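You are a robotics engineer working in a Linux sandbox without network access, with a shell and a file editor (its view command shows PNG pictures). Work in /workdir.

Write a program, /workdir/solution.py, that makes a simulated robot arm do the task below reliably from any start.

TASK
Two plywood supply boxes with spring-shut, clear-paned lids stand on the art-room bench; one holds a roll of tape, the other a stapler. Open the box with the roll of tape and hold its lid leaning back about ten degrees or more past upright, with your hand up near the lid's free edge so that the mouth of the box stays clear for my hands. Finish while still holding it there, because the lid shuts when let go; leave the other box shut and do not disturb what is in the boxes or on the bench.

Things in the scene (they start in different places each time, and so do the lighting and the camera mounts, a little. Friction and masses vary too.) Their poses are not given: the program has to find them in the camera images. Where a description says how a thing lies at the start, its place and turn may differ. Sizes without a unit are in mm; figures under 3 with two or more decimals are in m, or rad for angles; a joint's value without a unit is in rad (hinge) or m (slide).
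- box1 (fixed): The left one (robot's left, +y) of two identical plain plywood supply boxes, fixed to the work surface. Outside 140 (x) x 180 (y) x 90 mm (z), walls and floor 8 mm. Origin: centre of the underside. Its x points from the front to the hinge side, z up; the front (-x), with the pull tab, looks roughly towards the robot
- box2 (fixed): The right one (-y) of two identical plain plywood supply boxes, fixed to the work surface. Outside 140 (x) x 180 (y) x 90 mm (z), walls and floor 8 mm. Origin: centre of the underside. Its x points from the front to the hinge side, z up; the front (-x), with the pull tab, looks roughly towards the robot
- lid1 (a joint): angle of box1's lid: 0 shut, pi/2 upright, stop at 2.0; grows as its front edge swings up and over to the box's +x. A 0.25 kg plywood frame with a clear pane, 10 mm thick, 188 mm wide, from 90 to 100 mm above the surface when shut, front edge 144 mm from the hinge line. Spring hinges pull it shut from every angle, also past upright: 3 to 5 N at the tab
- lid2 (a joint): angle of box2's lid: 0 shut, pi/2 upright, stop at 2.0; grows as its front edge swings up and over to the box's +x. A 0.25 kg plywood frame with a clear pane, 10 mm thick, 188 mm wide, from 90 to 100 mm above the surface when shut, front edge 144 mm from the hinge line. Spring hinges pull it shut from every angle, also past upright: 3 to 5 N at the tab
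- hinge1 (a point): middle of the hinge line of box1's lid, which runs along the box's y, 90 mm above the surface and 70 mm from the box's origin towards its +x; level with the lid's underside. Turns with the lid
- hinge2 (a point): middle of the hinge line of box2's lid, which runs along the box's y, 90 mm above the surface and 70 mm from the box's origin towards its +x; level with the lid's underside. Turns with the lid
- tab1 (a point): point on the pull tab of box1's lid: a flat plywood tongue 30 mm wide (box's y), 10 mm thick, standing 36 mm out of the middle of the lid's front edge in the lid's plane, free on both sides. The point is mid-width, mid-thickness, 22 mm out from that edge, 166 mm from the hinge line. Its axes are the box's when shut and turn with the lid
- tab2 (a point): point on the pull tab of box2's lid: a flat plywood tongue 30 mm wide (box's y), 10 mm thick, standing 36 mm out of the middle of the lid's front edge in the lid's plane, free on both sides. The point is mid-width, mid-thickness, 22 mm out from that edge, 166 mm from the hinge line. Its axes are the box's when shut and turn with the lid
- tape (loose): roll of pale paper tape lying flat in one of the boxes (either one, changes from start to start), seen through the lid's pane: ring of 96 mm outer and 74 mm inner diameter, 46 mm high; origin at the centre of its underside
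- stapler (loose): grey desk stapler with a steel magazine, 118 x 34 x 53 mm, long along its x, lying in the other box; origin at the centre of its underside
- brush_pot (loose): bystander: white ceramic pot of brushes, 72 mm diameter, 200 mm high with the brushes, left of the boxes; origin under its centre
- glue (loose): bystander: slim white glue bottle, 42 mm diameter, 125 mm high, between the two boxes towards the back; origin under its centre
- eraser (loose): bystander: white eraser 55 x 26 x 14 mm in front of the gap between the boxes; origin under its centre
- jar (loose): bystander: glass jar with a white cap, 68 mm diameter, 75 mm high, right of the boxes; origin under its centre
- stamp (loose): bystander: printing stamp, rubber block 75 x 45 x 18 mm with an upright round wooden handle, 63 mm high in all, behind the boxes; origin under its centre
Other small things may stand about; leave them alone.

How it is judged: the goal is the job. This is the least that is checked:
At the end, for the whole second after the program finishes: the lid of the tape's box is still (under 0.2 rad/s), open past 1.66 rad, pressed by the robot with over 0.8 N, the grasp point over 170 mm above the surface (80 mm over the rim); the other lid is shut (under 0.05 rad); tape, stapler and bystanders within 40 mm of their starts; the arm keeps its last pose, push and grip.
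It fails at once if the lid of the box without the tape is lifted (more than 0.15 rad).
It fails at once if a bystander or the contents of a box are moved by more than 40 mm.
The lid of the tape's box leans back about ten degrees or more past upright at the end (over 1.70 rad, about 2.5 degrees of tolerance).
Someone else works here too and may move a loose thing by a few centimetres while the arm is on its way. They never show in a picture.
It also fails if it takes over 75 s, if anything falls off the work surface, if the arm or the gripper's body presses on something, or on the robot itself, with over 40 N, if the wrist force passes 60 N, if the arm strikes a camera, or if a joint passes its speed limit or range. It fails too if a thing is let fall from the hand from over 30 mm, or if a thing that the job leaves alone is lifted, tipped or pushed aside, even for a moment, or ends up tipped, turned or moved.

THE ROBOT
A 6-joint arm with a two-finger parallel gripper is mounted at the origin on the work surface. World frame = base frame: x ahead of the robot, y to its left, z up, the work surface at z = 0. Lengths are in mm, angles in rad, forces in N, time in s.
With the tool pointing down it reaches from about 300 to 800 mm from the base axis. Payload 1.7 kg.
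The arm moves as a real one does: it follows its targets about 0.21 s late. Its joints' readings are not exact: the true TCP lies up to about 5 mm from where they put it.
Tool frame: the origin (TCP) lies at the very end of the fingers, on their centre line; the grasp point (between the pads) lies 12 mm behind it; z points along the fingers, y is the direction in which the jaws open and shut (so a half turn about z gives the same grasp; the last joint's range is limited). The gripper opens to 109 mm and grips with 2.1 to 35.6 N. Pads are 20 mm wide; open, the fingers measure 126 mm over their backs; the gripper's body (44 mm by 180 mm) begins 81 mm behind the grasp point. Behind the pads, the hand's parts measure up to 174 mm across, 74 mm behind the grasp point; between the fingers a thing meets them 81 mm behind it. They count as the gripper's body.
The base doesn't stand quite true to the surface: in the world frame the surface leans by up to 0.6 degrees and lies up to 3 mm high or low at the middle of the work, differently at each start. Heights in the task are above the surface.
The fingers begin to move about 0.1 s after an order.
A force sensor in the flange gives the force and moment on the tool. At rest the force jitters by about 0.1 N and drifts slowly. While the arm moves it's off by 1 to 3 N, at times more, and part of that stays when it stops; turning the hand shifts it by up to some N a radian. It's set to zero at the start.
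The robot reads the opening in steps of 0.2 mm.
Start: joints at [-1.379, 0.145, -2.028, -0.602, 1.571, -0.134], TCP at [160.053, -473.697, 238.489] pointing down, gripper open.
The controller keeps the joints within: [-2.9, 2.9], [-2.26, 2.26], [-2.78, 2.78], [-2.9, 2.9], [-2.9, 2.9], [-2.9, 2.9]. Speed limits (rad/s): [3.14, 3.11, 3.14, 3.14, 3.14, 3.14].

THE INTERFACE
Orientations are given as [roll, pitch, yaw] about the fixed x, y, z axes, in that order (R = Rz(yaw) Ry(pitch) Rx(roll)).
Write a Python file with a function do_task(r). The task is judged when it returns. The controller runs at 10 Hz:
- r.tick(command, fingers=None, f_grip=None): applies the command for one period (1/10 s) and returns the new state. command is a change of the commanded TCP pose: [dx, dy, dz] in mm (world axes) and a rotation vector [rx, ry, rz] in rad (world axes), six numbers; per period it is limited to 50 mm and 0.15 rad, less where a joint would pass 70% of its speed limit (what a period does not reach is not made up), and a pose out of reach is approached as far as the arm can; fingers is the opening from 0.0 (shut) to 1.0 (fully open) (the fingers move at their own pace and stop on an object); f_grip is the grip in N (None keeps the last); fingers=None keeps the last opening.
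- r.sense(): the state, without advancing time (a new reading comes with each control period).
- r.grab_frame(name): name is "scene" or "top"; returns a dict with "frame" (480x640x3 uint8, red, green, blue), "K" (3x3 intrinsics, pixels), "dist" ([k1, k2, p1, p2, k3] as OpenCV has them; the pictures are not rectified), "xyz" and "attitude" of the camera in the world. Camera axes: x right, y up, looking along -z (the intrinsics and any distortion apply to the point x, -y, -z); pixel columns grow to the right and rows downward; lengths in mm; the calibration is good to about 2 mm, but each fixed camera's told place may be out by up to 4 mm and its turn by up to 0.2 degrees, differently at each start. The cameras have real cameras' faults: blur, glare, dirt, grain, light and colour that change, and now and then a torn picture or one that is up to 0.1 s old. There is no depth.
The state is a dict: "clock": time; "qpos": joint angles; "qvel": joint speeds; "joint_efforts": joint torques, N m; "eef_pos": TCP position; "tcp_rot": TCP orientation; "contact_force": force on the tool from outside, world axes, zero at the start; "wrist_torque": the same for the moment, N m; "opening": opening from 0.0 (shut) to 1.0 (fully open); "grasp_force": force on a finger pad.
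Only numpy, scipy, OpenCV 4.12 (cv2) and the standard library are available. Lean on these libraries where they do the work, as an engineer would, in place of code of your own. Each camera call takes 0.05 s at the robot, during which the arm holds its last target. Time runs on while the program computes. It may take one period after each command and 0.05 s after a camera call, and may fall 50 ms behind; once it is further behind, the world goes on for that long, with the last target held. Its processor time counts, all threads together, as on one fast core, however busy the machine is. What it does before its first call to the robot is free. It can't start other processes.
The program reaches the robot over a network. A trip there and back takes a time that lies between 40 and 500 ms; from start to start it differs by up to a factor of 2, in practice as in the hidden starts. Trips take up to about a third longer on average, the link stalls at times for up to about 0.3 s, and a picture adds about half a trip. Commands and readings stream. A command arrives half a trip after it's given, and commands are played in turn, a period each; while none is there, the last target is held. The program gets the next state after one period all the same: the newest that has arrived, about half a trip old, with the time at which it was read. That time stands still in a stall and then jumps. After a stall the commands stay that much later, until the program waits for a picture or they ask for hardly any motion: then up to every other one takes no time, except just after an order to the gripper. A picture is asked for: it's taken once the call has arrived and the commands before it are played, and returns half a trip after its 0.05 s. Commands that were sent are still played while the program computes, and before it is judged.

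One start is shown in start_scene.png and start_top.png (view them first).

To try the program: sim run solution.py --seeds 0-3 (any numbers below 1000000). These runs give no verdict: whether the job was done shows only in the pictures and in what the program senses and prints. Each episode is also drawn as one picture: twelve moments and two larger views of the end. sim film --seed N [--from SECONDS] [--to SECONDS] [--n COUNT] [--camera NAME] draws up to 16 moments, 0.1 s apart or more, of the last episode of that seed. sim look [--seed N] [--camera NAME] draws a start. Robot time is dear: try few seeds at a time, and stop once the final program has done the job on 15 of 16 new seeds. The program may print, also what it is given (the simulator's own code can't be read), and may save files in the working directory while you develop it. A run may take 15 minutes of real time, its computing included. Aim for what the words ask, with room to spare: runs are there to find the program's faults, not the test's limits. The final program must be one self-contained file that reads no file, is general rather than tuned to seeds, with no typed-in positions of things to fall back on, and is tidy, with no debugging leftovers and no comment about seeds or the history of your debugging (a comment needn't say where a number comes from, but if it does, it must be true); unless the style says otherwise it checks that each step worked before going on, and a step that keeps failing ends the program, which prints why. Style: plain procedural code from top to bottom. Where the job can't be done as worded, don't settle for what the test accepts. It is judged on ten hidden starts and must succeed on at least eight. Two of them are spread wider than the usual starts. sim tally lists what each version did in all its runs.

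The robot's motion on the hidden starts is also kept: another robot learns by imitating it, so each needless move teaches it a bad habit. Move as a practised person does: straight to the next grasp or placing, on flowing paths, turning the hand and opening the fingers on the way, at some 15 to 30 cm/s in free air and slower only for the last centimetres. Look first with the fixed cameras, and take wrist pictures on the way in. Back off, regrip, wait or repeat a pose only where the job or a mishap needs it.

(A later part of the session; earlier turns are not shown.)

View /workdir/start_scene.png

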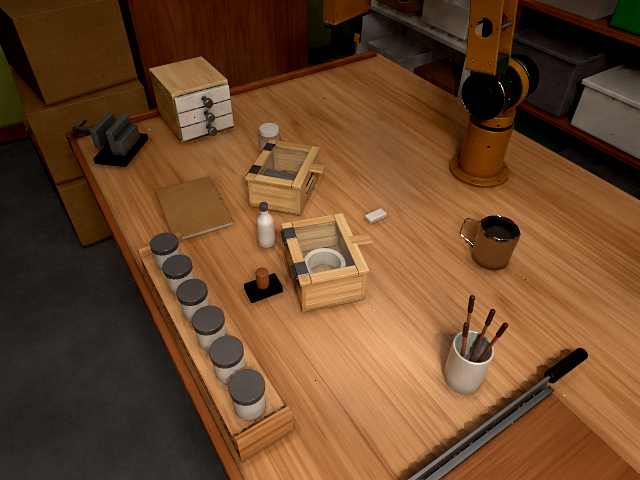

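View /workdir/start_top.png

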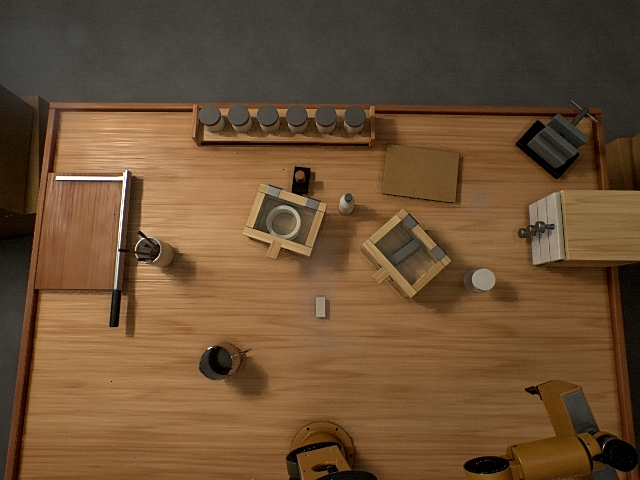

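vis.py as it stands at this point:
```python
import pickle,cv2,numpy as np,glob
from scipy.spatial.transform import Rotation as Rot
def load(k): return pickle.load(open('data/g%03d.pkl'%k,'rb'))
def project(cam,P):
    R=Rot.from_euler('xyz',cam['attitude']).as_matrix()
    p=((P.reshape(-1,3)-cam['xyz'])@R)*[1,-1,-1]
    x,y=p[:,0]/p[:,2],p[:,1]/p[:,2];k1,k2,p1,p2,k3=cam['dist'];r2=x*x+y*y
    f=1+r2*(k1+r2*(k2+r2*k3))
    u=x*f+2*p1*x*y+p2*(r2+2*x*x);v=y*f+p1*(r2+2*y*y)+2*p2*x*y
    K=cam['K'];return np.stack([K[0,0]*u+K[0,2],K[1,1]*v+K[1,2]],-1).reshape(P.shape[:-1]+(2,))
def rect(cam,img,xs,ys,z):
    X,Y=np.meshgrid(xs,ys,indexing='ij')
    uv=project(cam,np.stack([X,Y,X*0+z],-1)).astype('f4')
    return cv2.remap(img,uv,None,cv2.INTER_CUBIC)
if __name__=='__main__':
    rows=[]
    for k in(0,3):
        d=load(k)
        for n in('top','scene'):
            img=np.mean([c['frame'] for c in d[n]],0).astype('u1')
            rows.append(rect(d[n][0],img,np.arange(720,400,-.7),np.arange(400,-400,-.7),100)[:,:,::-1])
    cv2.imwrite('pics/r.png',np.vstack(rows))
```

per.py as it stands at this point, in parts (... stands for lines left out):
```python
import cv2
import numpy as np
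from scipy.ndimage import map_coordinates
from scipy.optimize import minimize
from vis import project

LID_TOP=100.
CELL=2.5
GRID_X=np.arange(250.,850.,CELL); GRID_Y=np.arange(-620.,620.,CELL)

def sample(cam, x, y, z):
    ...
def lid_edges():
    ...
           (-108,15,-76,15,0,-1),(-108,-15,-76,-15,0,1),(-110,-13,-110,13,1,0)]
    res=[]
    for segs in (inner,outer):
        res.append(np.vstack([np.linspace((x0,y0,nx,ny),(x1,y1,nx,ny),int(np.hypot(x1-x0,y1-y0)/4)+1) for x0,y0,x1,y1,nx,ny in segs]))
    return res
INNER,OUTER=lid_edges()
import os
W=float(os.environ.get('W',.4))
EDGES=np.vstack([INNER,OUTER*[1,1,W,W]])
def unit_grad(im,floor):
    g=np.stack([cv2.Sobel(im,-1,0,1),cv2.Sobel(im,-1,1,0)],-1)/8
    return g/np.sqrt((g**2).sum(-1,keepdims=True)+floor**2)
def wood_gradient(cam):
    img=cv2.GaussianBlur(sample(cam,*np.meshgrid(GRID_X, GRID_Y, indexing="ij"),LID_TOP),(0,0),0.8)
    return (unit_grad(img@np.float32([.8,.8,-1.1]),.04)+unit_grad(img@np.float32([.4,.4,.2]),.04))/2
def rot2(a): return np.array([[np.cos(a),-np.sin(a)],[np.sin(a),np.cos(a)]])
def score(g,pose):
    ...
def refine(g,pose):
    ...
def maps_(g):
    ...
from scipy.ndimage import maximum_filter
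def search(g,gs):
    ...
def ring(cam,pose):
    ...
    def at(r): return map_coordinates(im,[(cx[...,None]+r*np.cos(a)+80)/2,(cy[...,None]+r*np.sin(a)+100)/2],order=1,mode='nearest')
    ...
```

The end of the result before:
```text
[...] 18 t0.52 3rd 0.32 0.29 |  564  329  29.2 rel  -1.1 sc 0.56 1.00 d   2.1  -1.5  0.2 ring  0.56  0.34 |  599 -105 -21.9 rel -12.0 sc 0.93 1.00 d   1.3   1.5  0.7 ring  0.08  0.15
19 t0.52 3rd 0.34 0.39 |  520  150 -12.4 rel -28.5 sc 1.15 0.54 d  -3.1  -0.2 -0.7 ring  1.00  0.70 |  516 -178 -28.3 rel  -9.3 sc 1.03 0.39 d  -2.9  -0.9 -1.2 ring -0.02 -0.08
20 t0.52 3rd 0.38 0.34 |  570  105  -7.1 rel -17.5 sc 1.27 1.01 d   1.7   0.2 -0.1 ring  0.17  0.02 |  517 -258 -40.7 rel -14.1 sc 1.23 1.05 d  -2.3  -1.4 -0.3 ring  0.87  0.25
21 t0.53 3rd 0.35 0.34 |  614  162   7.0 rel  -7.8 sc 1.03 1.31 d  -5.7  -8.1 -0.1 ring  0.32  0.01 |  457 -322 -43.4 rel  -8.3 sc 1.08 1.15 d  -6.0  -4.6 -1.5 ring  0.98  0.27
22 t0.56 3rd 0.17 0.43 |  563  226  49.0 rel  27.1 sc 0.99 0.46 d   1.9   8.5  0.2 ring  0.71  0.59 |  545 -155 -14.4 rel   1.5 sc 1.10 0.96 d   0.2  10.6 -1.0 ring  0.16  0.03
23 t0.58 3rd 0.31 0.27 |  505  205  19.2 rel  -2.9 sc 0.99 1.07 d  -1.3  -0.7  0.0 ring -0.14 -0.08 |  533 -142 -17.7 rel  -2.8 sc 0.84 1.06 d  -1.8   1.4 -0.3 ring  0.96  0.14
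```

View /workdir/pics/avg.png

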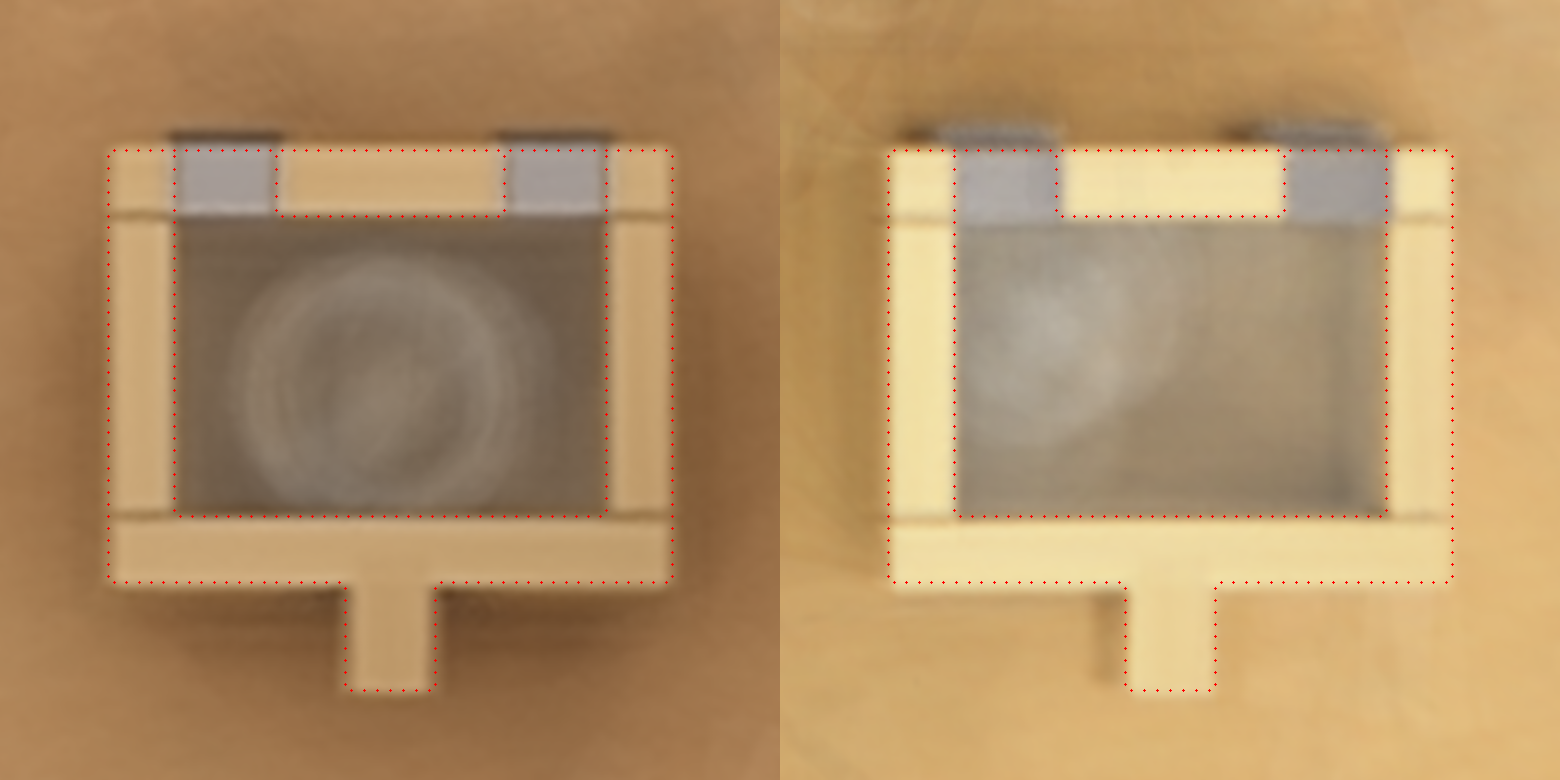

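```bash
cd /workdir; cat > mk1.py <<'E'
src=open('vis.py').read().split("def rect")[0].replace("def load(k)","def _load(k)")+open('per.py').read().split("if __name__")[0].replace("from vis import project","").replace("import os\nW=float(os.environ.get('W',.4))","W=.4")
src+='''
def fuse(cams,poses):
    A=[np.array([[0,0,1/2.5]])];b=[np.array([100/2.5])]
    for c,p in zip(cams,poses):
        P=np.array([p[0],p[1],100.]);d=P-c['xyz'];d/=np.linalg.norm(d)
        M=(np.eye(3)-np.outer(d,d))/3.2;A.append(M);b.append(M@P)
    return np.linalg.lstsq(np.vstack(A),np.concatenate(b),rcond=None)[0],np.mean([p[2] for p in poses])
def do_task(r):
    top=r.grab_frame('top');sc=r.grab_frame('scene')
    o=search(wood_gradient(top),wood_gradient(sc))[:2]
    p,_,q,_=max(o,key=lambda t:ring(top,t[0]))
    c,yaw=fuse((top,sc),(p,q));print(p,q,c,yaw)
    ex=np.array([np.cos(yaw),np.sin(yaw),0]);ez=np.array([0,0,1.])
    hinge=c+70*ex-10*ez
    s=r.sense();cur=[s['eef_pos'].copy(),Rot.from_euler('xyz',s['tcp_rot'])];log=[]
    def go(P,R,tag,**k):
        s=r.tick(np.r_[P-cur[0],(R*cur[1].inv()).as_rotvec()],**k);cur[:]=P,R
        log.append(dict(s,tag=tag,cmd=P,cmdR=R.as_rotvec()));return s
    R1=Rot.from_euler('xyz',[np.pi,0,yaw]);R0=cur[1]
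    def tcp(a): return hinge+169*(-np.cos(a)*ex+np.sin(a)*ez)+4*(np.sin(a)*ex+np.cos(a)*ez)-12*ez
    P0=cur[0];P3=tcp(0);P2=P3+150*ez;P1=(P0+P2)/2
    P1[:2]*=(np.hypot(*P0[:2])+np.hypot(*P2[:2]))/2/np.hypot(*P1[:2])
    mj=lambda t:t**3*(10-15*t+6*t*t)
    for t in np.linspace(0,1,41)[1:]:
        u=mj(t);P=(1-u)**3*P0+3*u*(1-u)**2*P1+3*u*u*(1-u)*P2+u**3*P3
        go(P,Rot.from_rotvec((R1*R0.inv()).as_rotvec()*min(1,u/.8))*R0,'app',fingers=.6)
    for i in range(8): go(P3,R1,'wait')
    for i in range(20): go(P3,R1,'close',fingers=0,f_grip=15)
    for t in np.linspace(0,1,36)[1:]: go(tcp(1.85*mj(t)),R1,'arc')
    for i in range(30): go(cur[0],R1,'hold')
    end=[r.grab_frame(n) for n in('top','scene')]
    pickle.dump(dict(log=log,end=end,hinge=hinge,yaw=yaw),open('/workdir/data/log%03d.pkl'%len(glob.glob('/workdir/data/log*')),'wb'))
'''
open('try1.py','w').write(src)
E
python3 mk1.py; sim run try1.py --seeds 0; cat > show.py <<'E'
import pickle,sys,glob,numpy as np
np.set_printoptions(precision=1,suppress=True,linewidth=200)
f=sorted(glob.glob('data/log*'))[int(sys.argv[1])];d=pickle.load(open(f,'rb'));y=d['yaw']
R=np.array([[np.cos(y),np.sin(y),0],[-np.sin(y),np.cos(y),0],[0,0,1]])
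for s in d['log']:
    p=R@(s['eef_pos']-d['hinge']);F=R@s['contact_force'];a=np.arctan2(p[2]+12,-p[0])
    print('%-5s %.2f'%(s['tag'],s['clock']),R@(s['cmd']-d['hinge']),p,'a %.2f'%a,'F',F,'rad %.1f tan %.1f'%(-F[0]*np.cos(a)+F[2]*np.sin(a),F[0]*np.sin(a)+F[2]*np.cos(a)),'M',(R@s['wrist_torque']).round(2).tolist(),'op %.1f g %.1f'%(s['opening']*109,s['grasp_force']))
E
python3 show.py -1
```

```text
seed 0: ran (16.87 s, 0.5 s of it while the program computed)
  peaks (forces smoothed over 0.04 s; joint_speed as a share of its limit): {'wrist_N': 12.78, 'joint_speed': 0.2}
  printed:
    [ 5.32402207e+02 -1.94280510e+02 -2.74033334e-01] [ 5.22483260e+02 -2.01206872e+02 -2.88598110e-01] [ 528.92130228 -194.63651765  101.98712763] -0.28131572169686525
seed 0 drawn, picture: /workdir/pics/film_25_0.png
1 run
app   1.34 [-347.1 -370.   145.6] [-347.1 -370.1  145.7] a 0.43 F [ 0.2 -0.  -0.2] rad -0.3 tan -0.1 M [-0.0, 0.0, -0.0] op 109.0 g 0.0
app   1.43 [-346.7 -369.5  145.6] [-347.1 -370.1  145.7] a 0.43 F [-0.   0.2 -0. ] rad 0.0 tan -0.1 M [0.0, 0.0, -0.0] op 109.0 g 0.0
app   1.54 [-345.7 -368.2  145.6] [-347.1 -370.1  145.7] a 0.43 F [ 0.2 -0.  -0.1] rad -0.2 tan 0.0 M [0.0, -0.0, 0.0] op 109.0 g 0.0
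app   1.65 [-343.8 -365.9  145.6] [-347.1 -370.1  145.7] a 0.43 F [-0.   0.2  0. ] rad 0.1 tan 0.0 M [-0.0, -0.0, -0.0] op 106.5 g 0.0
app   1.75 [-341.  -362.2  145.6] [-347.1 -370.1  145.7] a 0.43 F [ 0.3  0.1 -0.2] rad -0.4 tan -0.0 M [0.0, -0.0, -0.0] op 93.1 g 0.0
app   1.84 [-337.1 -357.1  145.5] [-347.1 -370.1  145.7] a 0.43 F [-0.1 -0.   0. ] rad 0.1 tan -0.0 M [-0.01, -0.0, -0.0] op 79.0 g 0.0
app   1.94 [-331.9 -350.2  145.4] [-346.7 -369.8  145.7] a 0.43 F [ 0.3  0.2 -0.2] rad -0.4 tan -0.1 M [-0.01, 0.01, -0.0] op 67.5 g 0.0
app   2.04 [-325.6 -341.6  145.3] [-345.  -368.5  145.9] a 0.43 F [-0.   0.2 -0.4] rad -0.2 tan -0.4 M [-0.01, 0.02, -0.0] op 65.7 g 0.0
app   2.15 [-318.2 -331.1  145.1] [-342.5 -365.1  145.9] a 0.43 F [-1.1  0.2 -0.8] rad 0.7 tan -1.2 M [-0.01, 0.03, 0.01] op 65.4 g 0.0
app   2.24 [-309.8 -318.7  144.9] [-339.7 -360.7  145.7] a 0.43 F [-0.4 -0.8  0.1] rad 0.4 tan -0.0 M [-0.01, 0.03, -0.01] op 65.4 g 0.0
app   2.34 [-300.5 -304.4  144.6] [-335.3 -355.   145.9] a 0.44 F [-0.4  0.3 -0.4] rad 0.2 tan -0.5 M [-0.02, 0.03, -0.0] op 65.4 g 0.0
app   2.43 [-290.6 -288.4  144.1] [-330.3 -348.5  146. ] a 0.45 F [-0.6 -0.1 -0.8] rad 0.2 tan -1.0 M [-0.02, 0.04, -0.0] op 65.4 g 0.0
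app   2.55 [-280.1 -270.7  143.4] [-322.6 -337.9  146. ] a 0.46 F [-1.  -0.5 -0.2] rad 0.8 tan -0.6 M [-0.02, 0.03, -0.01] op 65.4 g 0.0
app   2.65 [-269.3 -251.6  142.4] [-314.8 -326.9  145.9] a 0.46 F [-0.6 -0.4 -0. ] rad 0.5 tan -0.3 M [-0.02, 0.04, -0.0] op 65.4 g 0.0
app   2.73 [-258.5 -231.3  141.1] [-308.4 -317.4  145.7] a 0.47 F [-0.7  0.4 -1.7] rad -0.2 tan -1.9 M [-0.03, 0.05, 0.0] op 65.4 g 0.0
app   2.85 [-247.8 -210.2  139.2] [-296.7 -299.4  145.3] a 0.49 F [-0.6 -1.6  0.7] rad 0.8 tan 0.3 M [-0.03, 0.05, -0.0] op 65.4 g 0.0
app   2.94 [-237.5 -188.5  136.7] [-287.5 -284.5  144.8] a 0.50 F [-0.6  0.6 -0.2] rad 0.4 tan -0.5 M [-0.02, 0.05, 0.01] op 65.4 g 0.0
app   3.05 [-227.6 -166.8  133.4] [-276.2 -265.2  144. ] a 0.51 F [-1.4 -2.   1.1] rad 1.8 tan 0.3 M [-0.03, 0.04, -0.01] op 65.4 g 0.0
app   3.15 [-218.5 -145.3  129.4] [-265.4 -246.   142.9] a 0.53 F [-1.5 -0.3 -0.6] rad 1.0 tan -1.3 M [-0.03, 0.07, 0.01] op 65.4 g 0.0
app   3.25 [-210.  -124.5  124.4] [-254.7 -225.7  141.4] a 0.54 F [-1.8 -1.3  0.6] rad 1.8 tan -0.4 M [-0.03, 0.07, 0.0] op 65.4 g 0.0
app   3.35 [-202.4 -104.7  118.4] [-244.2 -204.6  139.4] a 0.56 F [-2.4 -3.   0.3] rad 2.2 tan -1.0 M [-0.04, 0.09, 0.0] op 65.4 g 0.0
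app   3.45 [-195.7  -86.4  111.5] [-234.1 -183.2  136.8] a 0.57 F [-3.2 -1.3  1.2] rad 3.3 tan -0.6 M [-0.03, 0.09, 0.01] op 65.4 g 0.0
app   3.53 [-189.9  -69.7  103.6] [-226.  -165.3  134.9] a 0.58 F [-1.7 -0.7 -2.2] rad 0.2 tan -2.7 M [-0.04, 0.11, 0.02] op 65.4 g 0.0
app   3.64 [-185.   -54.9   94.8] [-215.9 -142.5  132.3] a 0.59 F [-4.2 -1.9 -1.9] rad 2.4 tan -3.9 M [-0.04, 0.11, 0.01] op 65.4 g 0.0
app   3.74 [-180.9  -42.1   85.3] [-207.7 -122.1  127.4] a 0.59 F [-3.5 -2.4 -0.2] rad 2.8 tan -2.1 M [-0.04, 0.13, 0.02] op 65.4 g 0.0
app   3.84 [-177.7  -31.3   75.2] [-200.4 -102.7  121.1] a 0.59 F [-2.7 -1.1  0.6] rad 2.5 tan -1.0 M [-0.06, 0.13, 0.02] op 65.4 g 0.0
app   3.94 [-175.1  -22.5   64.7] [-193.8  -84.8  114. ] a 0.58 F [-4.5 -1.2 -1.5] rad 2.9 tan -3.7 M [-0.06, 0.13, 0.02] op 65.4 g 0.0
app   4.05 [-173.1  -15.5   54.2] [-187.8  -67.2  105.3] a 0.56 F [-3.5 -2.1  0.3] rad 3.2 tan -1.6 M [-0.05, 0.14, 0.02] op 65.4 g 0.0
app   4.14 [-171.7  -10.3   43.9] [-183.4  -54.    97.2] a 0.54 F [-3.5 -4.  -0.6] rad 2.7 tan -2.3 M [-0.05, 0.15, 0.03] op 65.4 g 0.0
app   4.24 [-170.6   -6.4   34. ] [-179.5  -41.5   87.6] a 0.51 F [-3.6 -3.2  1. ] rad 3.6 tan -0.9 M [-0.08, 0.14, 0.03] op 65.4 g 0.0
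app   4.33 [-169.9   -3.8   24.8] [-176.7  -32.6   79.2] a 0.48 F [-5.2 -2.8  0.2] rad 4.7 tan -2.2 M [-0.08, 0.16, 0.04] op 65.4 g 0.0
app   4.44 [-169.5   -2.    16.6] [-173.7  -22.4   67.2] a 0.43 F [-4.1 -3.1  0.1] rad 3.8 tan -1.7 M [-0.09, 0.14, 0.03] op 65.4 g 0.0
app   4.55 [-169.2   -1.     9.5] [-171.7  -15.1   55.9] a 0.38 F [-3.9 -1.5 -0.7] rad 3.3 tan -2.1 M [-0.09, 0.16, 0.04] op 65.4 g 0.0
app   4.64 [-169.1   -0.4    3.7] [-170.4  -10.4   46.6] a 0.33 F [-3.5 -2.6 -0.2] rad 3.3 tan -1.3 M [-0.1, 0.16, 0.03] op 65.4 g 0.0
app   4.75 [-169.    -0.2   -0.9] [-169.3   -6.3   36.1] a 0.28 F [-4.5 -3.9  0.7] rad 4.5 tan -0.6 M [-0.09, 0.15, 0.03] op 65.4 g 0.0
app   4.85 [-169.    -0.    -4.2] [-168.7   -3.8   27.2] a 0.23 F [-4.  -3.5 -0.3] rad 3.8 tan -1.2 M [-0.09, 0.15, 0.03] op 65.4 g 0.0
app   4.93 [-169.    -0.    -6.3] [-168.3   -2.3   20.6] a 0.19 F [-4.  -1.7  0.3] rad 4.0 tan -0.5 M [-0.08, 0.16, 0.03] op 65.4 g 0.0
app   5.03 [-169.    -0.    -7.5] [-168.1   -1.2   13.5] a 0.15 F [-4.  -2.9 -0.1] rad 3.9 tan -0.7 M [-0.08, 0.15, 0.03] op 65.4 g 0.0
app   5.15 [-169.    -0.    -7.9] [-168.2   -0.7    6. ] a 0.11 F [-5.7 -3.6 -0.8] rad 5.6 tan -1.4 M [-0.09, 0.16, 0.03] op 65.4 g 0.0
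app   5.23 [-169.   -0.   -8.] [-168.5   -0.6    1.5] a 0.08 F [-3.9 -3.2  0.2] rad 3.9 tan -0.1 M [-0.08, 0.15, 0.03] op 65.4 g 0.0
wait  5.35 [-169.   -0.   -8.] [-168.7   -0.5   -2.8] a 0.05 F [-4.4 -2.4  0.6] rad 4.4 tan 0.4 M [-0.09, 0.16, 0.03] op 65.4 g 0.0
wait  5.44 [-169.   -0.   -8.] [-168.7   -0.5   -4.8] a 0.04 F [-4.6 -3.   0.5] rad 4.6 tan 0.3 M [-0.11, 0.14, 0.03] op 65.4 g 0.0
wait  5.54 [-169.   -0.   -8.] [-168.7   -0.5   -6. ] a 0.04 F [-4.2 -2.9  0.1] rad 4.2 tan -0.1 M [-0.1, 0.14, 0.03] op 65.4 g 0.0
wait  5.65 [-169.   -0.   -8.] [-168.7   -0.5   -6.5] a 0.03 F [-4.7 -2.7  0.3] rad 4.7 tan 0.2 M [-0.09, 0.15, 0.03] op 65.4 g 0.0
wait  5.74 [-169.   -0.   -8.] [-168.7   -0.5   -6.7] a 0.03 F [-4.1 -2.8  0.3] rad 4.1 tan 0.2 M [-0.09, 0.15, 0.03] op 65.4 g 0.0
wait  5.85 [-169.   -0.   -8.] [-168.7   -0.5   -6.9] a 0.03 F [-4.3 -2.8  0.1] rad 4.3 tan -0.1 M [-0.09, 0.15, 0.04] op 65.4 g 0.0
wait  5.95 [-169.   -0.   -8.] [-168.7   -0.5   -6.9] a 0.03 F [-4.1 -2.8  0.1] rad 4.1 tan -0.0 M [-0.09, 0.14, 0.03] op 65.4 g 0.0
wait  6.05 [-169.   -0.   -8.] [-168.8   -0.5   -7. ] a 0.03 F [-4.3 -2.9  0.2] rad 4.3 tan 0.1 M [-0.09, 0.15, 0.03] op 65.4 g 0.0
close 6.15 [-169.   -0.   -8.] [-168.8   -0.5   -7.1] a 0.03 F [-4.2 -2.7 -0. ] rad 4.2 tan -0.1 M [-0.09, 0.15, 0.04] op 65.4 g 0.0
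close 6.24 [-169.   -0.   -8.] [-168.8   -0.5   -7.1] a 0.03 F [-4.5 -2.4 -0.1] rad 4.5 tan -0.2 M [-0.09, 0.15, 0.03] op 65.4 g 0.0
close 6.35 [-169.   -0.   -8.] [-168.8   -0.4   -7.1] a 0.03 F [-4.3 -2.5  0.2] rad 4.3 tan 0.1 M [-0.09, 0.16, 0.03] op 65.4 g 0.0
close 6.44 [-169.   -0.   -8.] [-168.8   -0.4   -7.1] a 0.03 F [-4.4 -2.5  0. ] rad 4.4 tan -0.1 M [-0.09, 0.15, 0.04] op 64.3 g 0.0
close 6.55 [-169.   -0.   -8.] [-168.8   -0.4   -7.2] a 0.03 F [-4.3 -2.7  0.1] rad 4.3 tan -0.0 M [-0.09, 0.15, 0.03] op 50.8 g 0.0
close 6.64 [-169.   -0.   -8.] [-168.8   -0.4   -7.2] a 0.03 F [-4.2 -2.7  0.2] rad 4.2 tan 0.1 M [-0.08, 0.15, 0.03] op 36.7 g 0.0
close 6.73 [-169.   -0.   -8.] [-168.8    1.3   -7.3] a 0.03 F [-2.8  1.2  0.5] rad 2.8 tan 0.5 M [0.74, -0.12, 0.07] op 30.0 g 15.0
close 6.85 [-169.   -0.   -8.] [-168.8    1.3   -7.3] a 0.03 F [-3.3  0.9  0.4] rad 3.3 tan 0.3 M [0.7, -0.03, 0.04] op 30.0 g 15.0
close 6.94 [-169.   -0.   -8.] [-168.8    1.3   -7.3] a 0.03 F [-3.5  1.   0.2] rad 3.5 tan 0.1 M [0.7, -0.03, 0.05] op 30.0 g 15.0
close 7.04 [-169.   -0.   -8.] [-168.8    1.3   -7.3] a 0.03 F [-3.5  1.1  0.4] rad 3.5 tan 0.3 M [0.7, -0.02, 0.05] op 30.0 g 15.0
close 7.13 [-169.   -0.   -8.] [-168.8    1.3   -7.3] a 0.03 F [-3.6  0.9  0.2] rad 3.6 tan 0.1 M [0.7, -0.02, 0.04] op 30.0 g 15.0
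close 7.25 [-169.   -0.   -8.] [-168.8    1.3   -7.3] a 0.03 F [-3.5  0.9  0.2] rad 3.5 tan 0.1 M [0.7, -0.03, 0.04] op 30.0 g 15.0
close 7.33 [-169.   -0.   -8.] [-168.8    1.3   -7.3] a 0.03 F [-3.6  1.1  0.1] rad 3.6 tan 0.0 M [0.7, -0.03, 0.05] op 30.0 g 15.0
close 7.44 [-169.   -0.   -8.] [-168.8    1.3   -7.3] a 0.03 F [-3.6  0.9  0.2] rad 3.6 tan 0.1 M [0.7, -0.02, 0.06] op 30.0 g 15.0
close 7.55 [-169.   -0.   -8.] [-168.8    1.3   -7.3] a 0.03 F [-3.5  1.   0.5] rad 3.5 tan 0.4 M [0.7, -0.03, 0.05] op 30.0 g 15.0
close 7.65 [-169.   -0.   -8.] [-168.8    1.3   -7.3] a 0.03 F [-3.4  0.9  0.4] rad 3.4 tan 0.3 M [0.7, -0.01, 0.05] op 30.0 g 15.0
close 7.75 [-169.   -0.   -8.] [-168.8    1.3   -7.3] a 0.03 F [-3.5  1.   0.1] rad 3.5 tan 0.0 M [0.7, -0.03, 0.05] op 30.0 g 15.0
close 7.83 [-169.   -0.   -8.] [-168.7    1.3   -7.3] a 0.03 F [-3.5  0.9  0.4] rad 3.6 tan 0.3 M [0.7, -0.03, 0.05] op 30.0 g 15.0
close 7.95 [-169.   -0.   -8.] [-168.8    1.3   -7.3] a 0.03 F [-3.3  1.1  0.2] rad 3.3 tan 0.2 M [0.7, -0.03, 0.05] op 30.0 g 15.0
close 8.05 [-169.   -0.   -8.] [-168.8    1.3   -7.3] a 0.03 F [-3.4  1.2  0.1] rad 3.4 tan 0.0 M [0.71, -0.03, 0.05] op 30.0 g 15.0
arc   8.15 [-169.     0.    -7.9] [-168.8    1.3   -7.3] a 0.03 F [-3.4  1.2  0.4] rad 3.4 tan 0.3 M [0.7, -0.03, 0.04] op 30.0 g 15.0
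arc   8.23 [-169.    -0.    -7.5] [-168.8    1.3   -7.3] a 0.03 F [-3.2  1.1  0.4] rad 3.3 tan 0.3 M [0.7, -0.02, 0.05] op 30.0 g 15.0
arc   8.34 [-169.    -0.    -6.3] [-168.8    1.3   -7.3] a 0.03 F [-3.5  1.1  0.5] rad 3.6 tan 0.4 M [0.7, -0.02, 0.05] op 30.0 g 15.0
arc   8.45 [-168.9   -0.    -4.1] [-168.8    1.3   -7.3] a 0.03 F [-3.3  1.2  0.5] rad 3.4 tan 0.4 M [0.7, -0.02, 0.05] op 30.0 g 15.0
arc   8.54 [-168.7   -0.    -0.7] [-168.8    1.3   -7.3] a 0.03 F [-3.3  1.1  0.4] rad 3.3 tan 0.3 M [0.7, -0.03, 0.05] op 30.0 g 15.0
arc   8.64 [-168.3    0.     4. ] [-168.8    1.3   -7.3] a 0.03 F [-2.8  2.9  0.2] rad 2.8 tan 0.1 M [1.11, -0.16, 0.05] op 30.0 g 15.0
arc   8.73 [-167.6    0.    10.1] [-168.8    1.3   -7.3] a 0.03 F [-2.5  3.1  0.3] rad 2.5 tan 0.2 M [1.12, -0.16, 0.05] op 30.0 g 15.0
arc   8.83 [-166.4   -0.    17.6] [-168.8    1.3   -6.8] a 0.03 F [ 4.4  1.7 -4.8] rad -4.5 tan -4.6 M [0.86, -1.47, 0.04] op 30.0 g 15.0
arc   8.94 [-164.6   -0.    26.4] [-168.8    1.3   -4.3] a 0.05 F [ 6.4  0.7 -5.3] rad -6.7 tan -5.1 M [0.65, -1.84, 0.03] op 30.0 g 15.0
arc   9.04 [-161.9   -0.    36.6] [-168.8    1.2   -0.9] a 0.07 F [ 5.6  0.8 -5.2] rad -6.0 tan -4.8 M [0.64, -1.67, 0.03] op 30.0 g 15.0
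arc   9.15 [-158.1   -0.    47.8] [-168.7    1.2    4.1] a 0.10 F [ 5.1  1.5 -5.6] rad -5.6 tan -5.1 M [0.65, -1.44, 0.04] op 30.0 g 15.0
arc   9.23 [-153.1    0.    59.8] [-168.4    1.2    9. ] a 0.12 F [ 3.   0.9 -6.4] rad -3.7 tan -5.9 M [0.57, -1.18, 0.04] op 30.0 g 15.0
arc   9.35 [-146.5    0.    72.3] [-167.4    1.1   17.3] a 0.17 F [ 1.6  0.7 -6.4] rad -2.7 tan -6.0 M [0.51, -0.75, 0.04] op 30.0 g 15.0
arc   9.44 [-138.5    0.    85. ] [-166.     1.1   25. ] a 0.22 F [-2.   0.8 -4.8] rad 0.9 tan -5.1 M [0.48, -0.28, 0.06] op 30.0 g 15.0
arc   9.54 [-128.8    0.    97.5] [-163.6    1.1   34.4] a 0.28 F [-4.2  0.3 -6.5] rad 2.3 tan -7.4 M [0.44, 0.3, 0.06] op 30.0 g 15.0
arc   9.64 [-117.7   -0.   109.4] [-160.1    1.    44.8] a 0.34 F [-6.3 -0.7 -3.6] rad 4.7 tan -5.5 M [0.45, 0.98, 0.08] op 30.0 g 15.0
arc   9.74 [-105.2   -0.   120.3] [-155.3    1.    55.8] a 0.41 F [-10.5   0.4  -2.9] rad 8.4 tan -6.9 M [0.51, 1.43, 0.08] op 30.0 g 15.0
arc   9.83 [-91.6  -0.  130.1] [-150.4    0.9   65.1] a 0.47 F [-12.4   0.9  -1.7] rad 10.2 tan -7.1 M [0.53, 1.78, 0.08] op 30.0 g 15.0
arc   9.95 [-77.2  -0.  138.4] [-142.2    0.9   77.7] a 0.56 F [-17.2   1.3   0.5] rad 14.9 tan -8.7 M [0.62, 2.6, 0.09] op 30.0 g 15.0
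arc   10.03 [-62.3  -0.  145.1] [-134.1    0.9   87.8] a 0.64 F [-16.4   3.9   0.5] rad 13.4 tan -9.4 M [0.79, 2.54, 0.09] op 30.0 g 15.0
arc   10.15 [-47.4   0.  150.3] [-120.7    0.9  102.2] a 0.76 F [-8.4  3.1 -5.4] rad 2.4 tan -9.8 M [0.76, 0.98, 0.06] op 30.0 g 15.0
arc   10.24 [-32.8   0.  153.8] [-108.8    0.8  114.1] a 0.86 F [-5.4  3.  -8.6] rad -3.0 tan -9.7 M [0.83, 0.02, 0.06] op 30.0 g 15.0
arc   10.32 [-18.9  -0.  156. ] [-98.9   0.8 122.2] a 0.94 F [-7.3  1.1 -5.2] rad 0.2 tan -9.0 M [0.85, 0.82, 0.07] op 30.0 g 15.0
arc   10.44 [ -5.9  -0.  156.9] [-81.2   0.8 133.5] a 1.06 F [-10.3   4.1  -2.3] rad 3.0 tan -10.1 M [1.0, 1.18, 0.06] op 30.0 g 15.0
arc   10.54 [  5.9  -0.  156.9] [-66.3   0.9 140.9] a 1.16 F [-8.3  2.8 -0.4] rad 2.9 tan -7.8 M [1.05, 1.28, 0.05] op 30.0 g 15.0
arc   10.65 [ 16.4  -0.  156.3] [-50.2   0.9 147. ] a 1.27 F [-9.   2.7  0.9] rad 3.6 tan -8.3 M [1.1, 1.32, 0.04] op 30.0 g 15.0
arc   10.75 [ 25.4   0.  155.1] [-35.5   1.  151. ] a 1.36 F [-9.9  2.1  1.8] rad 3.9 tan -9.3 M [1.13, 1.33, 0.03] op 30.0 g 15.0
arc   10.84 [ 32.9  -0.  153.8] [-22.7   1.  153.5] a 1.43 F [-9.9  2.8  0.5] rad 1.8 tan -9.8 M [1.17, 1.31, 0.02] op 30.0 g 15.0
arc   10.93 [ 38.9   0.  152.5] [-11.6   1.  154.8] a 1.50 F [-9.1  2.7  1.4] rad 2.0 tan -9.0 M [1.17, 1.29, 0.02] op 30.0 g 15.0
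arc   11.04 [ 43.4  -0.  151.4] [  2.6   1.1 155.5] a 1.59 F [-8.8  3.3  3.1] rad 3.0 tan -8.9 M [1.19, 1.24, 0.01] op 30.0 g 15.0
arc   11.14 [ 46.7  -0.  150.5] [ 13.4   1.1 155.2] a 1.65 F [-10.4   3.5   3.5] rad 2.7 tan -10.6 M [1.21, 1.2, 0.01] op 30.0 g 15.0
arc   11.23 [ 48.8  -0.  149.9] [ 22.    1.2 154.5] a 1.70 F [-9.7  4.7  3.6] rad 2.3 tan -10.1 M [1.21, 1.15, 0.01] op 30.0 g 15.0
arc   11.34 [ 49.9  -0.  149.5] [ 30.5   1.2 153.4] a 1.75 F [-9.3  4.2  3.4] rad 1.7 tan -9.7 M [1.23, 1.12, 0.01] op 30.0 g 15.0
arc   11.44 [ 50.4  -0.  149.4] [ 36.9   1.3 152.3] a 1.79 F [-8.4  3.3  2.9] rad 1.0 tan -8.8 M [1.22, 1.07, 0.0] op 29.8 g 15.0
arc   11.54 [ 50.4  -0.  149.4] [ 41.8   1.3 151.3] a 1.82 F [-8.2  3.7  3.6] rad 1.4 tan -8.8 M [1.23, 1.04, 0.01] op 29.8 g 15.0
hold  11.63 [ 50.4  -0.  149.4] [ 45.1   1.3 150.5] a 1.84 F [-8.5  3.5  5.2] rad 2.7 tan -9.6 M [1.23, 1.02, 0.0] op 29.8 g 15.0
hold  11.75 [ 50.4  -0.  149.4] [ 47.9   1.3 149.8] a 1.86 F [-7.8  3.4  4.3] rad 2.0 tan -8.7 M [1.22, 1.0, -0.0] op 29.8 g 15.0
hold  11.83 [ 50.4  -0.  149.4] [ 49.1   1.3 149.5] a 1.87 F [-8.3  3.8  4. ] rad 1.4 tan -9.1 M [1.22, 1.04, 0.01] op 29.8 g 15.0
hold  11.93 [ 50.4  -0.  149.4] [ 49.8   1.4 149.3] a 1.87 F [-8.   3.9  4.1] rad 1.6 tan -8.8 M [1.22, 1.01, -0.02] op 29.8 g 15.0
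hold  12.03 [ 50.4  -0.  149.4] [ 50.2   1.4 149.2] a 1.87 F [-8.   3.8  3.6] rad 1.1 tan -8.7 M [1.22, 1.03, -0.0] op 29.8 g 15.0
hold  12.14 [ 50.4  -0.  149.4] [ 50.3   1.4 149.1] a 1.87 F [-8.1  4.1  3.5] rad 1.0 tan -8.8 M [1.21, 1.02, -0.02] op 29.8 g 15.0
hold  12.24 [ 50.4  -0.  149.4] [ 50.3   1.4 149.2] a 1.87 F [-8.1  4.1  3.5] rad 0.9 tan -8.8 M [1.21, 1.02, -0.02] op 29.8 g 15.0
hold  12.33 [ 50.4  -0.  149.4] [ 50.3   1.3 149.1] a 1.87 F [-8.1  4.3  3.9] rad 1.3 tan -8.9 M [1.22, 1.03, -0.0] op 29.8 g 15.0
hold  12.44 [ 50.4  -0.  149.4] [ 50.3   1.4 149.2] a 1.87 F [-8.4  4.3  3.7] rad 1.0 tan -9.2 M [1.21, 1.03, 0.0] op 29.8 g 15.0
hold  12.54 [ 50.4  -0.  149.4] [ 50.3   1.3 149.2] a 1.87 F [-8.2  4.   3.6] rad 1.0 tan -8.9 M [1.22, 1.03, 0.0] op 29.8 g 15.0
hold  12.65 [ 50.4  -0.  149.4] [ 50.3   1.3 149.1] a 1.87 F [-8.2  4.1  3.8] rad 1.2 tan -8.9 M [1.21, 1.03, -0.0] op 29.8 g 15.0
hold  12.74 [ 50.4  -0.  149.4] [ 50.4   1.4 149.2] a 1.87 F [-8.2  4.1  3.7] rad 1.1 tan -8.9 M [1.21, 1.03, 0.0] op 29.8 g 15.0
hold  12.83 [ 50.4  -0.  149.4] [ 50.3   1.4 149.2] a 1.87 F [-8.2  4.1  3.7] rad 1.1 tan -8.9 M [1.21, 1.03, -0.0] op 29.8 g 15.0
hold  12.95 [ 50.4  -0.  149.4] [ 50.4   1.3 149.2] a 1.87 F [-8.4  4.1  3.5] rad 0.9 tan -9.1 M [1.21, 1.03, -0.0] op 29.8 g 15.0
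hold  13.05 [ 50.4  -0.  149.4] [ 50.4   1.4 149.2] a 1.87 F [-8.3  4.1  3.7] rad 1.0 tan -9.0 M [1.22, 1.03, -0.0] op 29.8 g 15.0
hold  13.15 [ 50.4  -0.  149.4] [ 50.3   1.3 149.1] a 1.87 F [-8.1  4.1  3.6] rad 1.1 tan -8.8 M [1.21, 1.03, -0.0] op 29.8 g 15.0
hold  13.25 [ 50.4  -0.  149.4] [ 50.4   1.3 149.2] a 1.87 F [-8.2  4.1  3.8] rad 1.2 tan -9.0 M [1.21, 1.03, -0.0] op 29.8 g 15.0
hold  13.34 [ 50.4  -0.  149.4] [ 50.3   1.3 149.2] a 1.87 F [-8.3  4.2  3.7] rad 1.0 tan -9.0 M [1.22, 1.03, 0.0] op 29.8 g 15.0
hold  13.44 [ 50.4  -0.  149.4] [ 50.3   1.3 149.2] a 1.87 F [-8.4  4.2  3.6] rad 0.9 tan -9.1 M [1.21, 1.03, -0.0] op 29.8 g 15.0
hold  13.55 [ 50.4  -0.  149.4] [ 50.3   1.4 149.2] a 1.87 F [-8.2  4.1  3.6] rad 1.0 tan -8.9 M [1.21, 1.03, -0.0] op 29.8 g 15.0
hold  13.64 [ 50.4  -0.  149.4] [ 50.4   1.3 149.2] a 1.87 F [-8.1  4.   3.5] rad 0.9 tan -8.8 M [1.21, 1.04, 0.0] op 29.8 g 15.0
hold  13.75 [ 50.4  -0.  149.4] [ 50.4   1.4 149.2] a 1.87 F [-8.5  4.   3.7] rad 1.0 tan -9.2 M [1.22, 1.02, 0.0] op 29.8 g 15.0
hold  13.85 [ 50.4  -0.  149.4] [ 50.4   1.4 149.2] a 1.87 F [-8.2  4.1  3.6] rad 1.0 tan -8.9 M [1.21, 1.03, 0.0] op 29.8 g 15.0
hold  13.94 [ 50.4  -0.  149.4] [ 50.4   1.4 149.2] a 1.87 F [-8.3  4.1  3.7] rad 1.0 tan -9.1 M [1.22, 1.03, -0.0] op 29.8 g 15.0
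hold  14.03 [ 50.4  -0.  149.4] [ 50.4   1.3 149.2] a 1.87 F [-8.2  4.1  3.7] rad 1.0 tan -8.9 M [1.22, 1.03, -0.0] op 29.8 g 15.0
hold  14.13 [ 50.4  -0.  149.4] [ 50.3   1.4 149.1] a 1.87 F [-8.1  4.2  3.6] rad 1.0 tan -8.8 M [1.21, 1.04, 0.0] op 29.8 g 15.0
hold  14.24 [ 50.4  -0.  149.4] [ 50.4   1.3 149.1] a 1.87 F [-8.2  4.2  3.8] rad 1.2 tan -8.9 M [1.21, 1.02, -0.0] op 29.8 g 15.0
hold  14.35 [ 50.4  -0.  149.4] [ 50.4   1.4 149.1] a 1.87 F [-8.2  4.   3.8] rad 1.2 tan -9.0 M [1.21, 1.03, -0.0] op 29.8 g 15.0
hold  14.43 [ 50.4  -0.  149.4] [ 50.4   1.3 149.2] a 1.87 F [-8.2  4.1  3.5] rad 0.9 tan -8.9 M [1.21, 1.03, 0.0] op 29.8 g 15.0
hold  14.55 [ 50.4  -0.  149.4] [ 50.3   1.3 149.2] a 1.87 F [-8.4  4.1  3.7] rad 1.1 tan -9.1 M [1.21, 1.04, 0.0] op 29.8 g 15.0
```

View /workdir/pics/film_25_0.png

```bash
cd /workdir; cat > kin.py <<'E'
import pickle,glob,numpy as np
from scipy.spatial.transform import Rotation as Rot
L=[s for f in sorted(glob.glob('data/log*')) for s in pickle.load(open(f,'rb'))['log']]
q=np.array([s['qpos'] for s in L]);P=np.array([s['eef_pos'] for s in L]);Z=Rot.from_euler('xyz',[s['tcp_rot'] for s in L]).as_matrix()[:,:,2]
print(q[::12].round(3))
r=P[:,0]*np.cos(q[:,0])+P[:,1]*np.sin(q[:,0]);lat=-P[:,0]*np.sin(q[:,0])+P[:,1]*np.cos(q[:,0]);print(lat[::10])
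a=q[:,1];b=q[:,1]-q[:,2];c=b+q[:,3];print(c[::10])
A=np.block([[np.c_[np.sin(a),np.sin(b),np.ones(len(a)),0*a]],[np.c_[np.cos(a),np.cos(b),0*a,np.ones(len(a))]]])
x,res,*_=np.linalg.lstsq(A,np.r_[r,P[:,2]],rcond=None);print(x,np.sqrt(res/len(A)))
E
python3 kin.py; sim film --seed 0 --from 6.5 --to 12 --n 9 --camera scene
```

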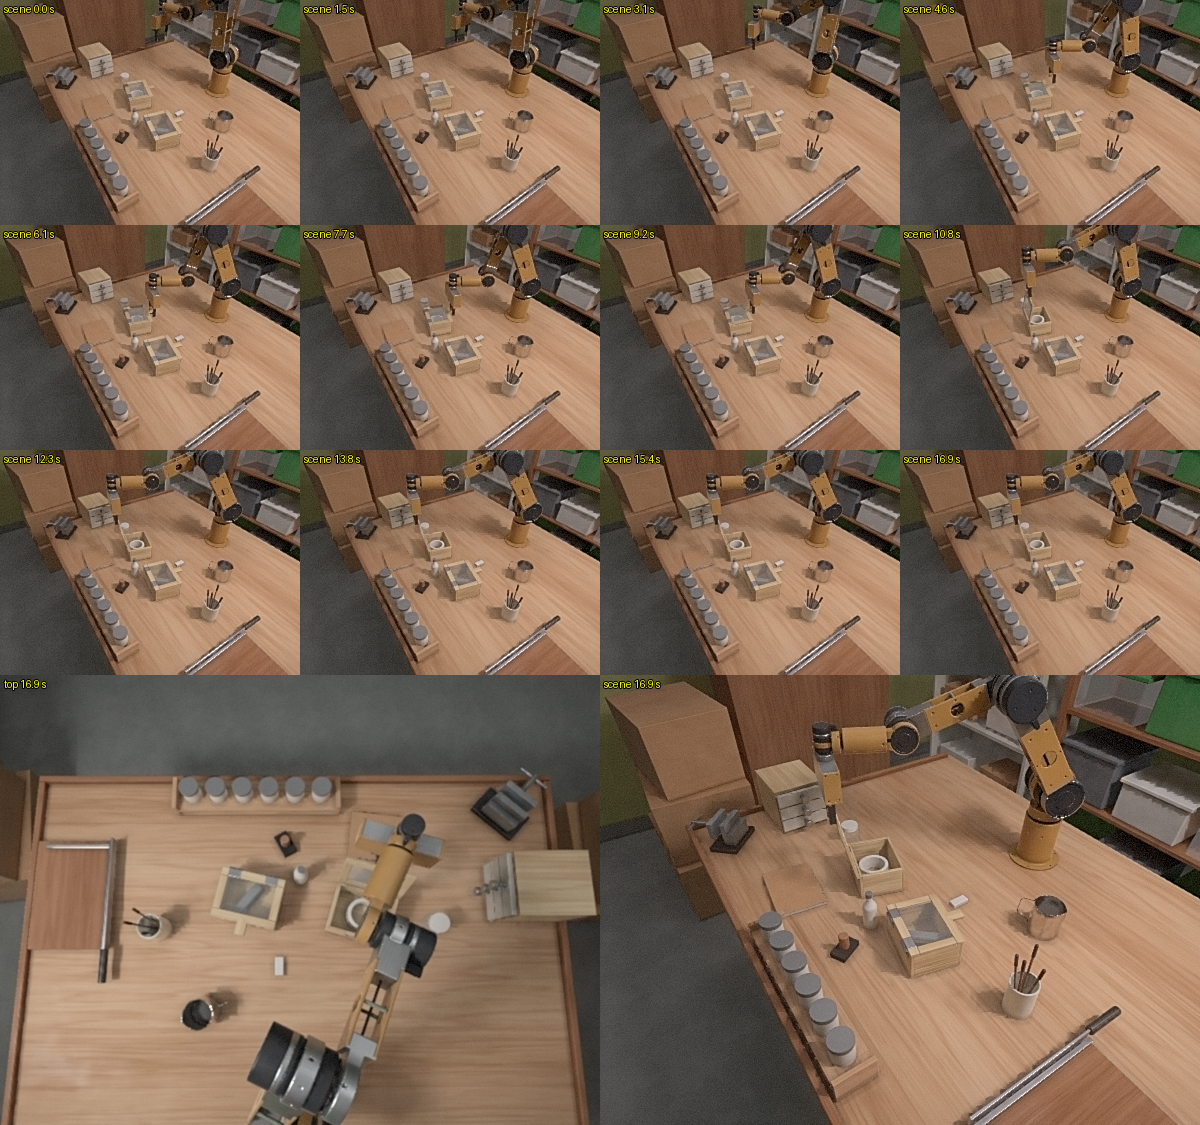

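```text
[[-1.379  0.146 -2.029 -0.602  1.571 -0.134]
 [-1.303  0.117 -2.064 -0.609  1.571 -0.137]
 [-0.794  0.062 -2.216 -0.717  1.571 -0.163]
 [-0.517  0.402 -2.336 -1.175  1.571 -0.241]
 [-0.513  0.499 -2.352 -1.282  1.571 -0.232]
 [-0.512  0.499 -2.352 -1.282  1.576 -0.232]
 [-0.512  0.499 -2.352 -1.282  1.576 -0.232]
 [-0.504  0.306 -2.238 -0.962  1.573 -0.223]
 [-0.453  0.436 -1.586 -0.452  1.573 -0.173]
 [-0.437  0.6   -1.335 -0.369  1.573 -0.157]
 [-0.437  0.6   -1.335 -0.369  1.573 -0.157]
 [-0.437  0.6   -1.335 -0.369  1.573 -0.157]]
[66.82248726 66.81888836 66.82116684 66.83366248 66.82584996 66.891366
 68.08960118 68.09152808 67.69642159 67.25262862 67.32924919 67.32764222
 67.32725949 67.32539753]
[1.57277517 1.5729142  1.56919899 1.56117474 1.56813369 1.56873166
 1.56925694 1.56922225 1.57494105 1.57431561 1.56737686 1.56669333
 1.56664183 1.56667033]
[361.43700648 291.21492183 203.7041498   46.30555921] [0.93124823]
picture: /workdir/pics/part_0_0.png
```

View /workdir/pics/part_0_0.png

```bash
cd /workdir; cat > side.py <<'E'
from vis import *
import sys
ims=[]
for f in sorted(glob.glob('data/log*'))[int(sys.argv[1]):]:
    d=pickle.load(open(f,'rb'));cam=d['end'][1];P=d['log'][-1]['eef_pos']
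    u,v=project(cam,P+[0,0,-40]).astype(int)
    im=cv2.resize(cv2.getRectSubPix(cam['frame'],(130,130),(float(u),float(v)))[:,:,::-1],None,fx=4,fy=4,interpolation=cv2.INTER_CUBIC);ims.append(im)
while len(ims)%4: ims.append(ims[0]*0)
cv2.imwrite('pics/side.png',np.vstack([np.hstack(ims[i:i+4]) for i in range(0,len(ims),4)]))
E
python3 side.py 0
```

View /workdir/pics/side.png

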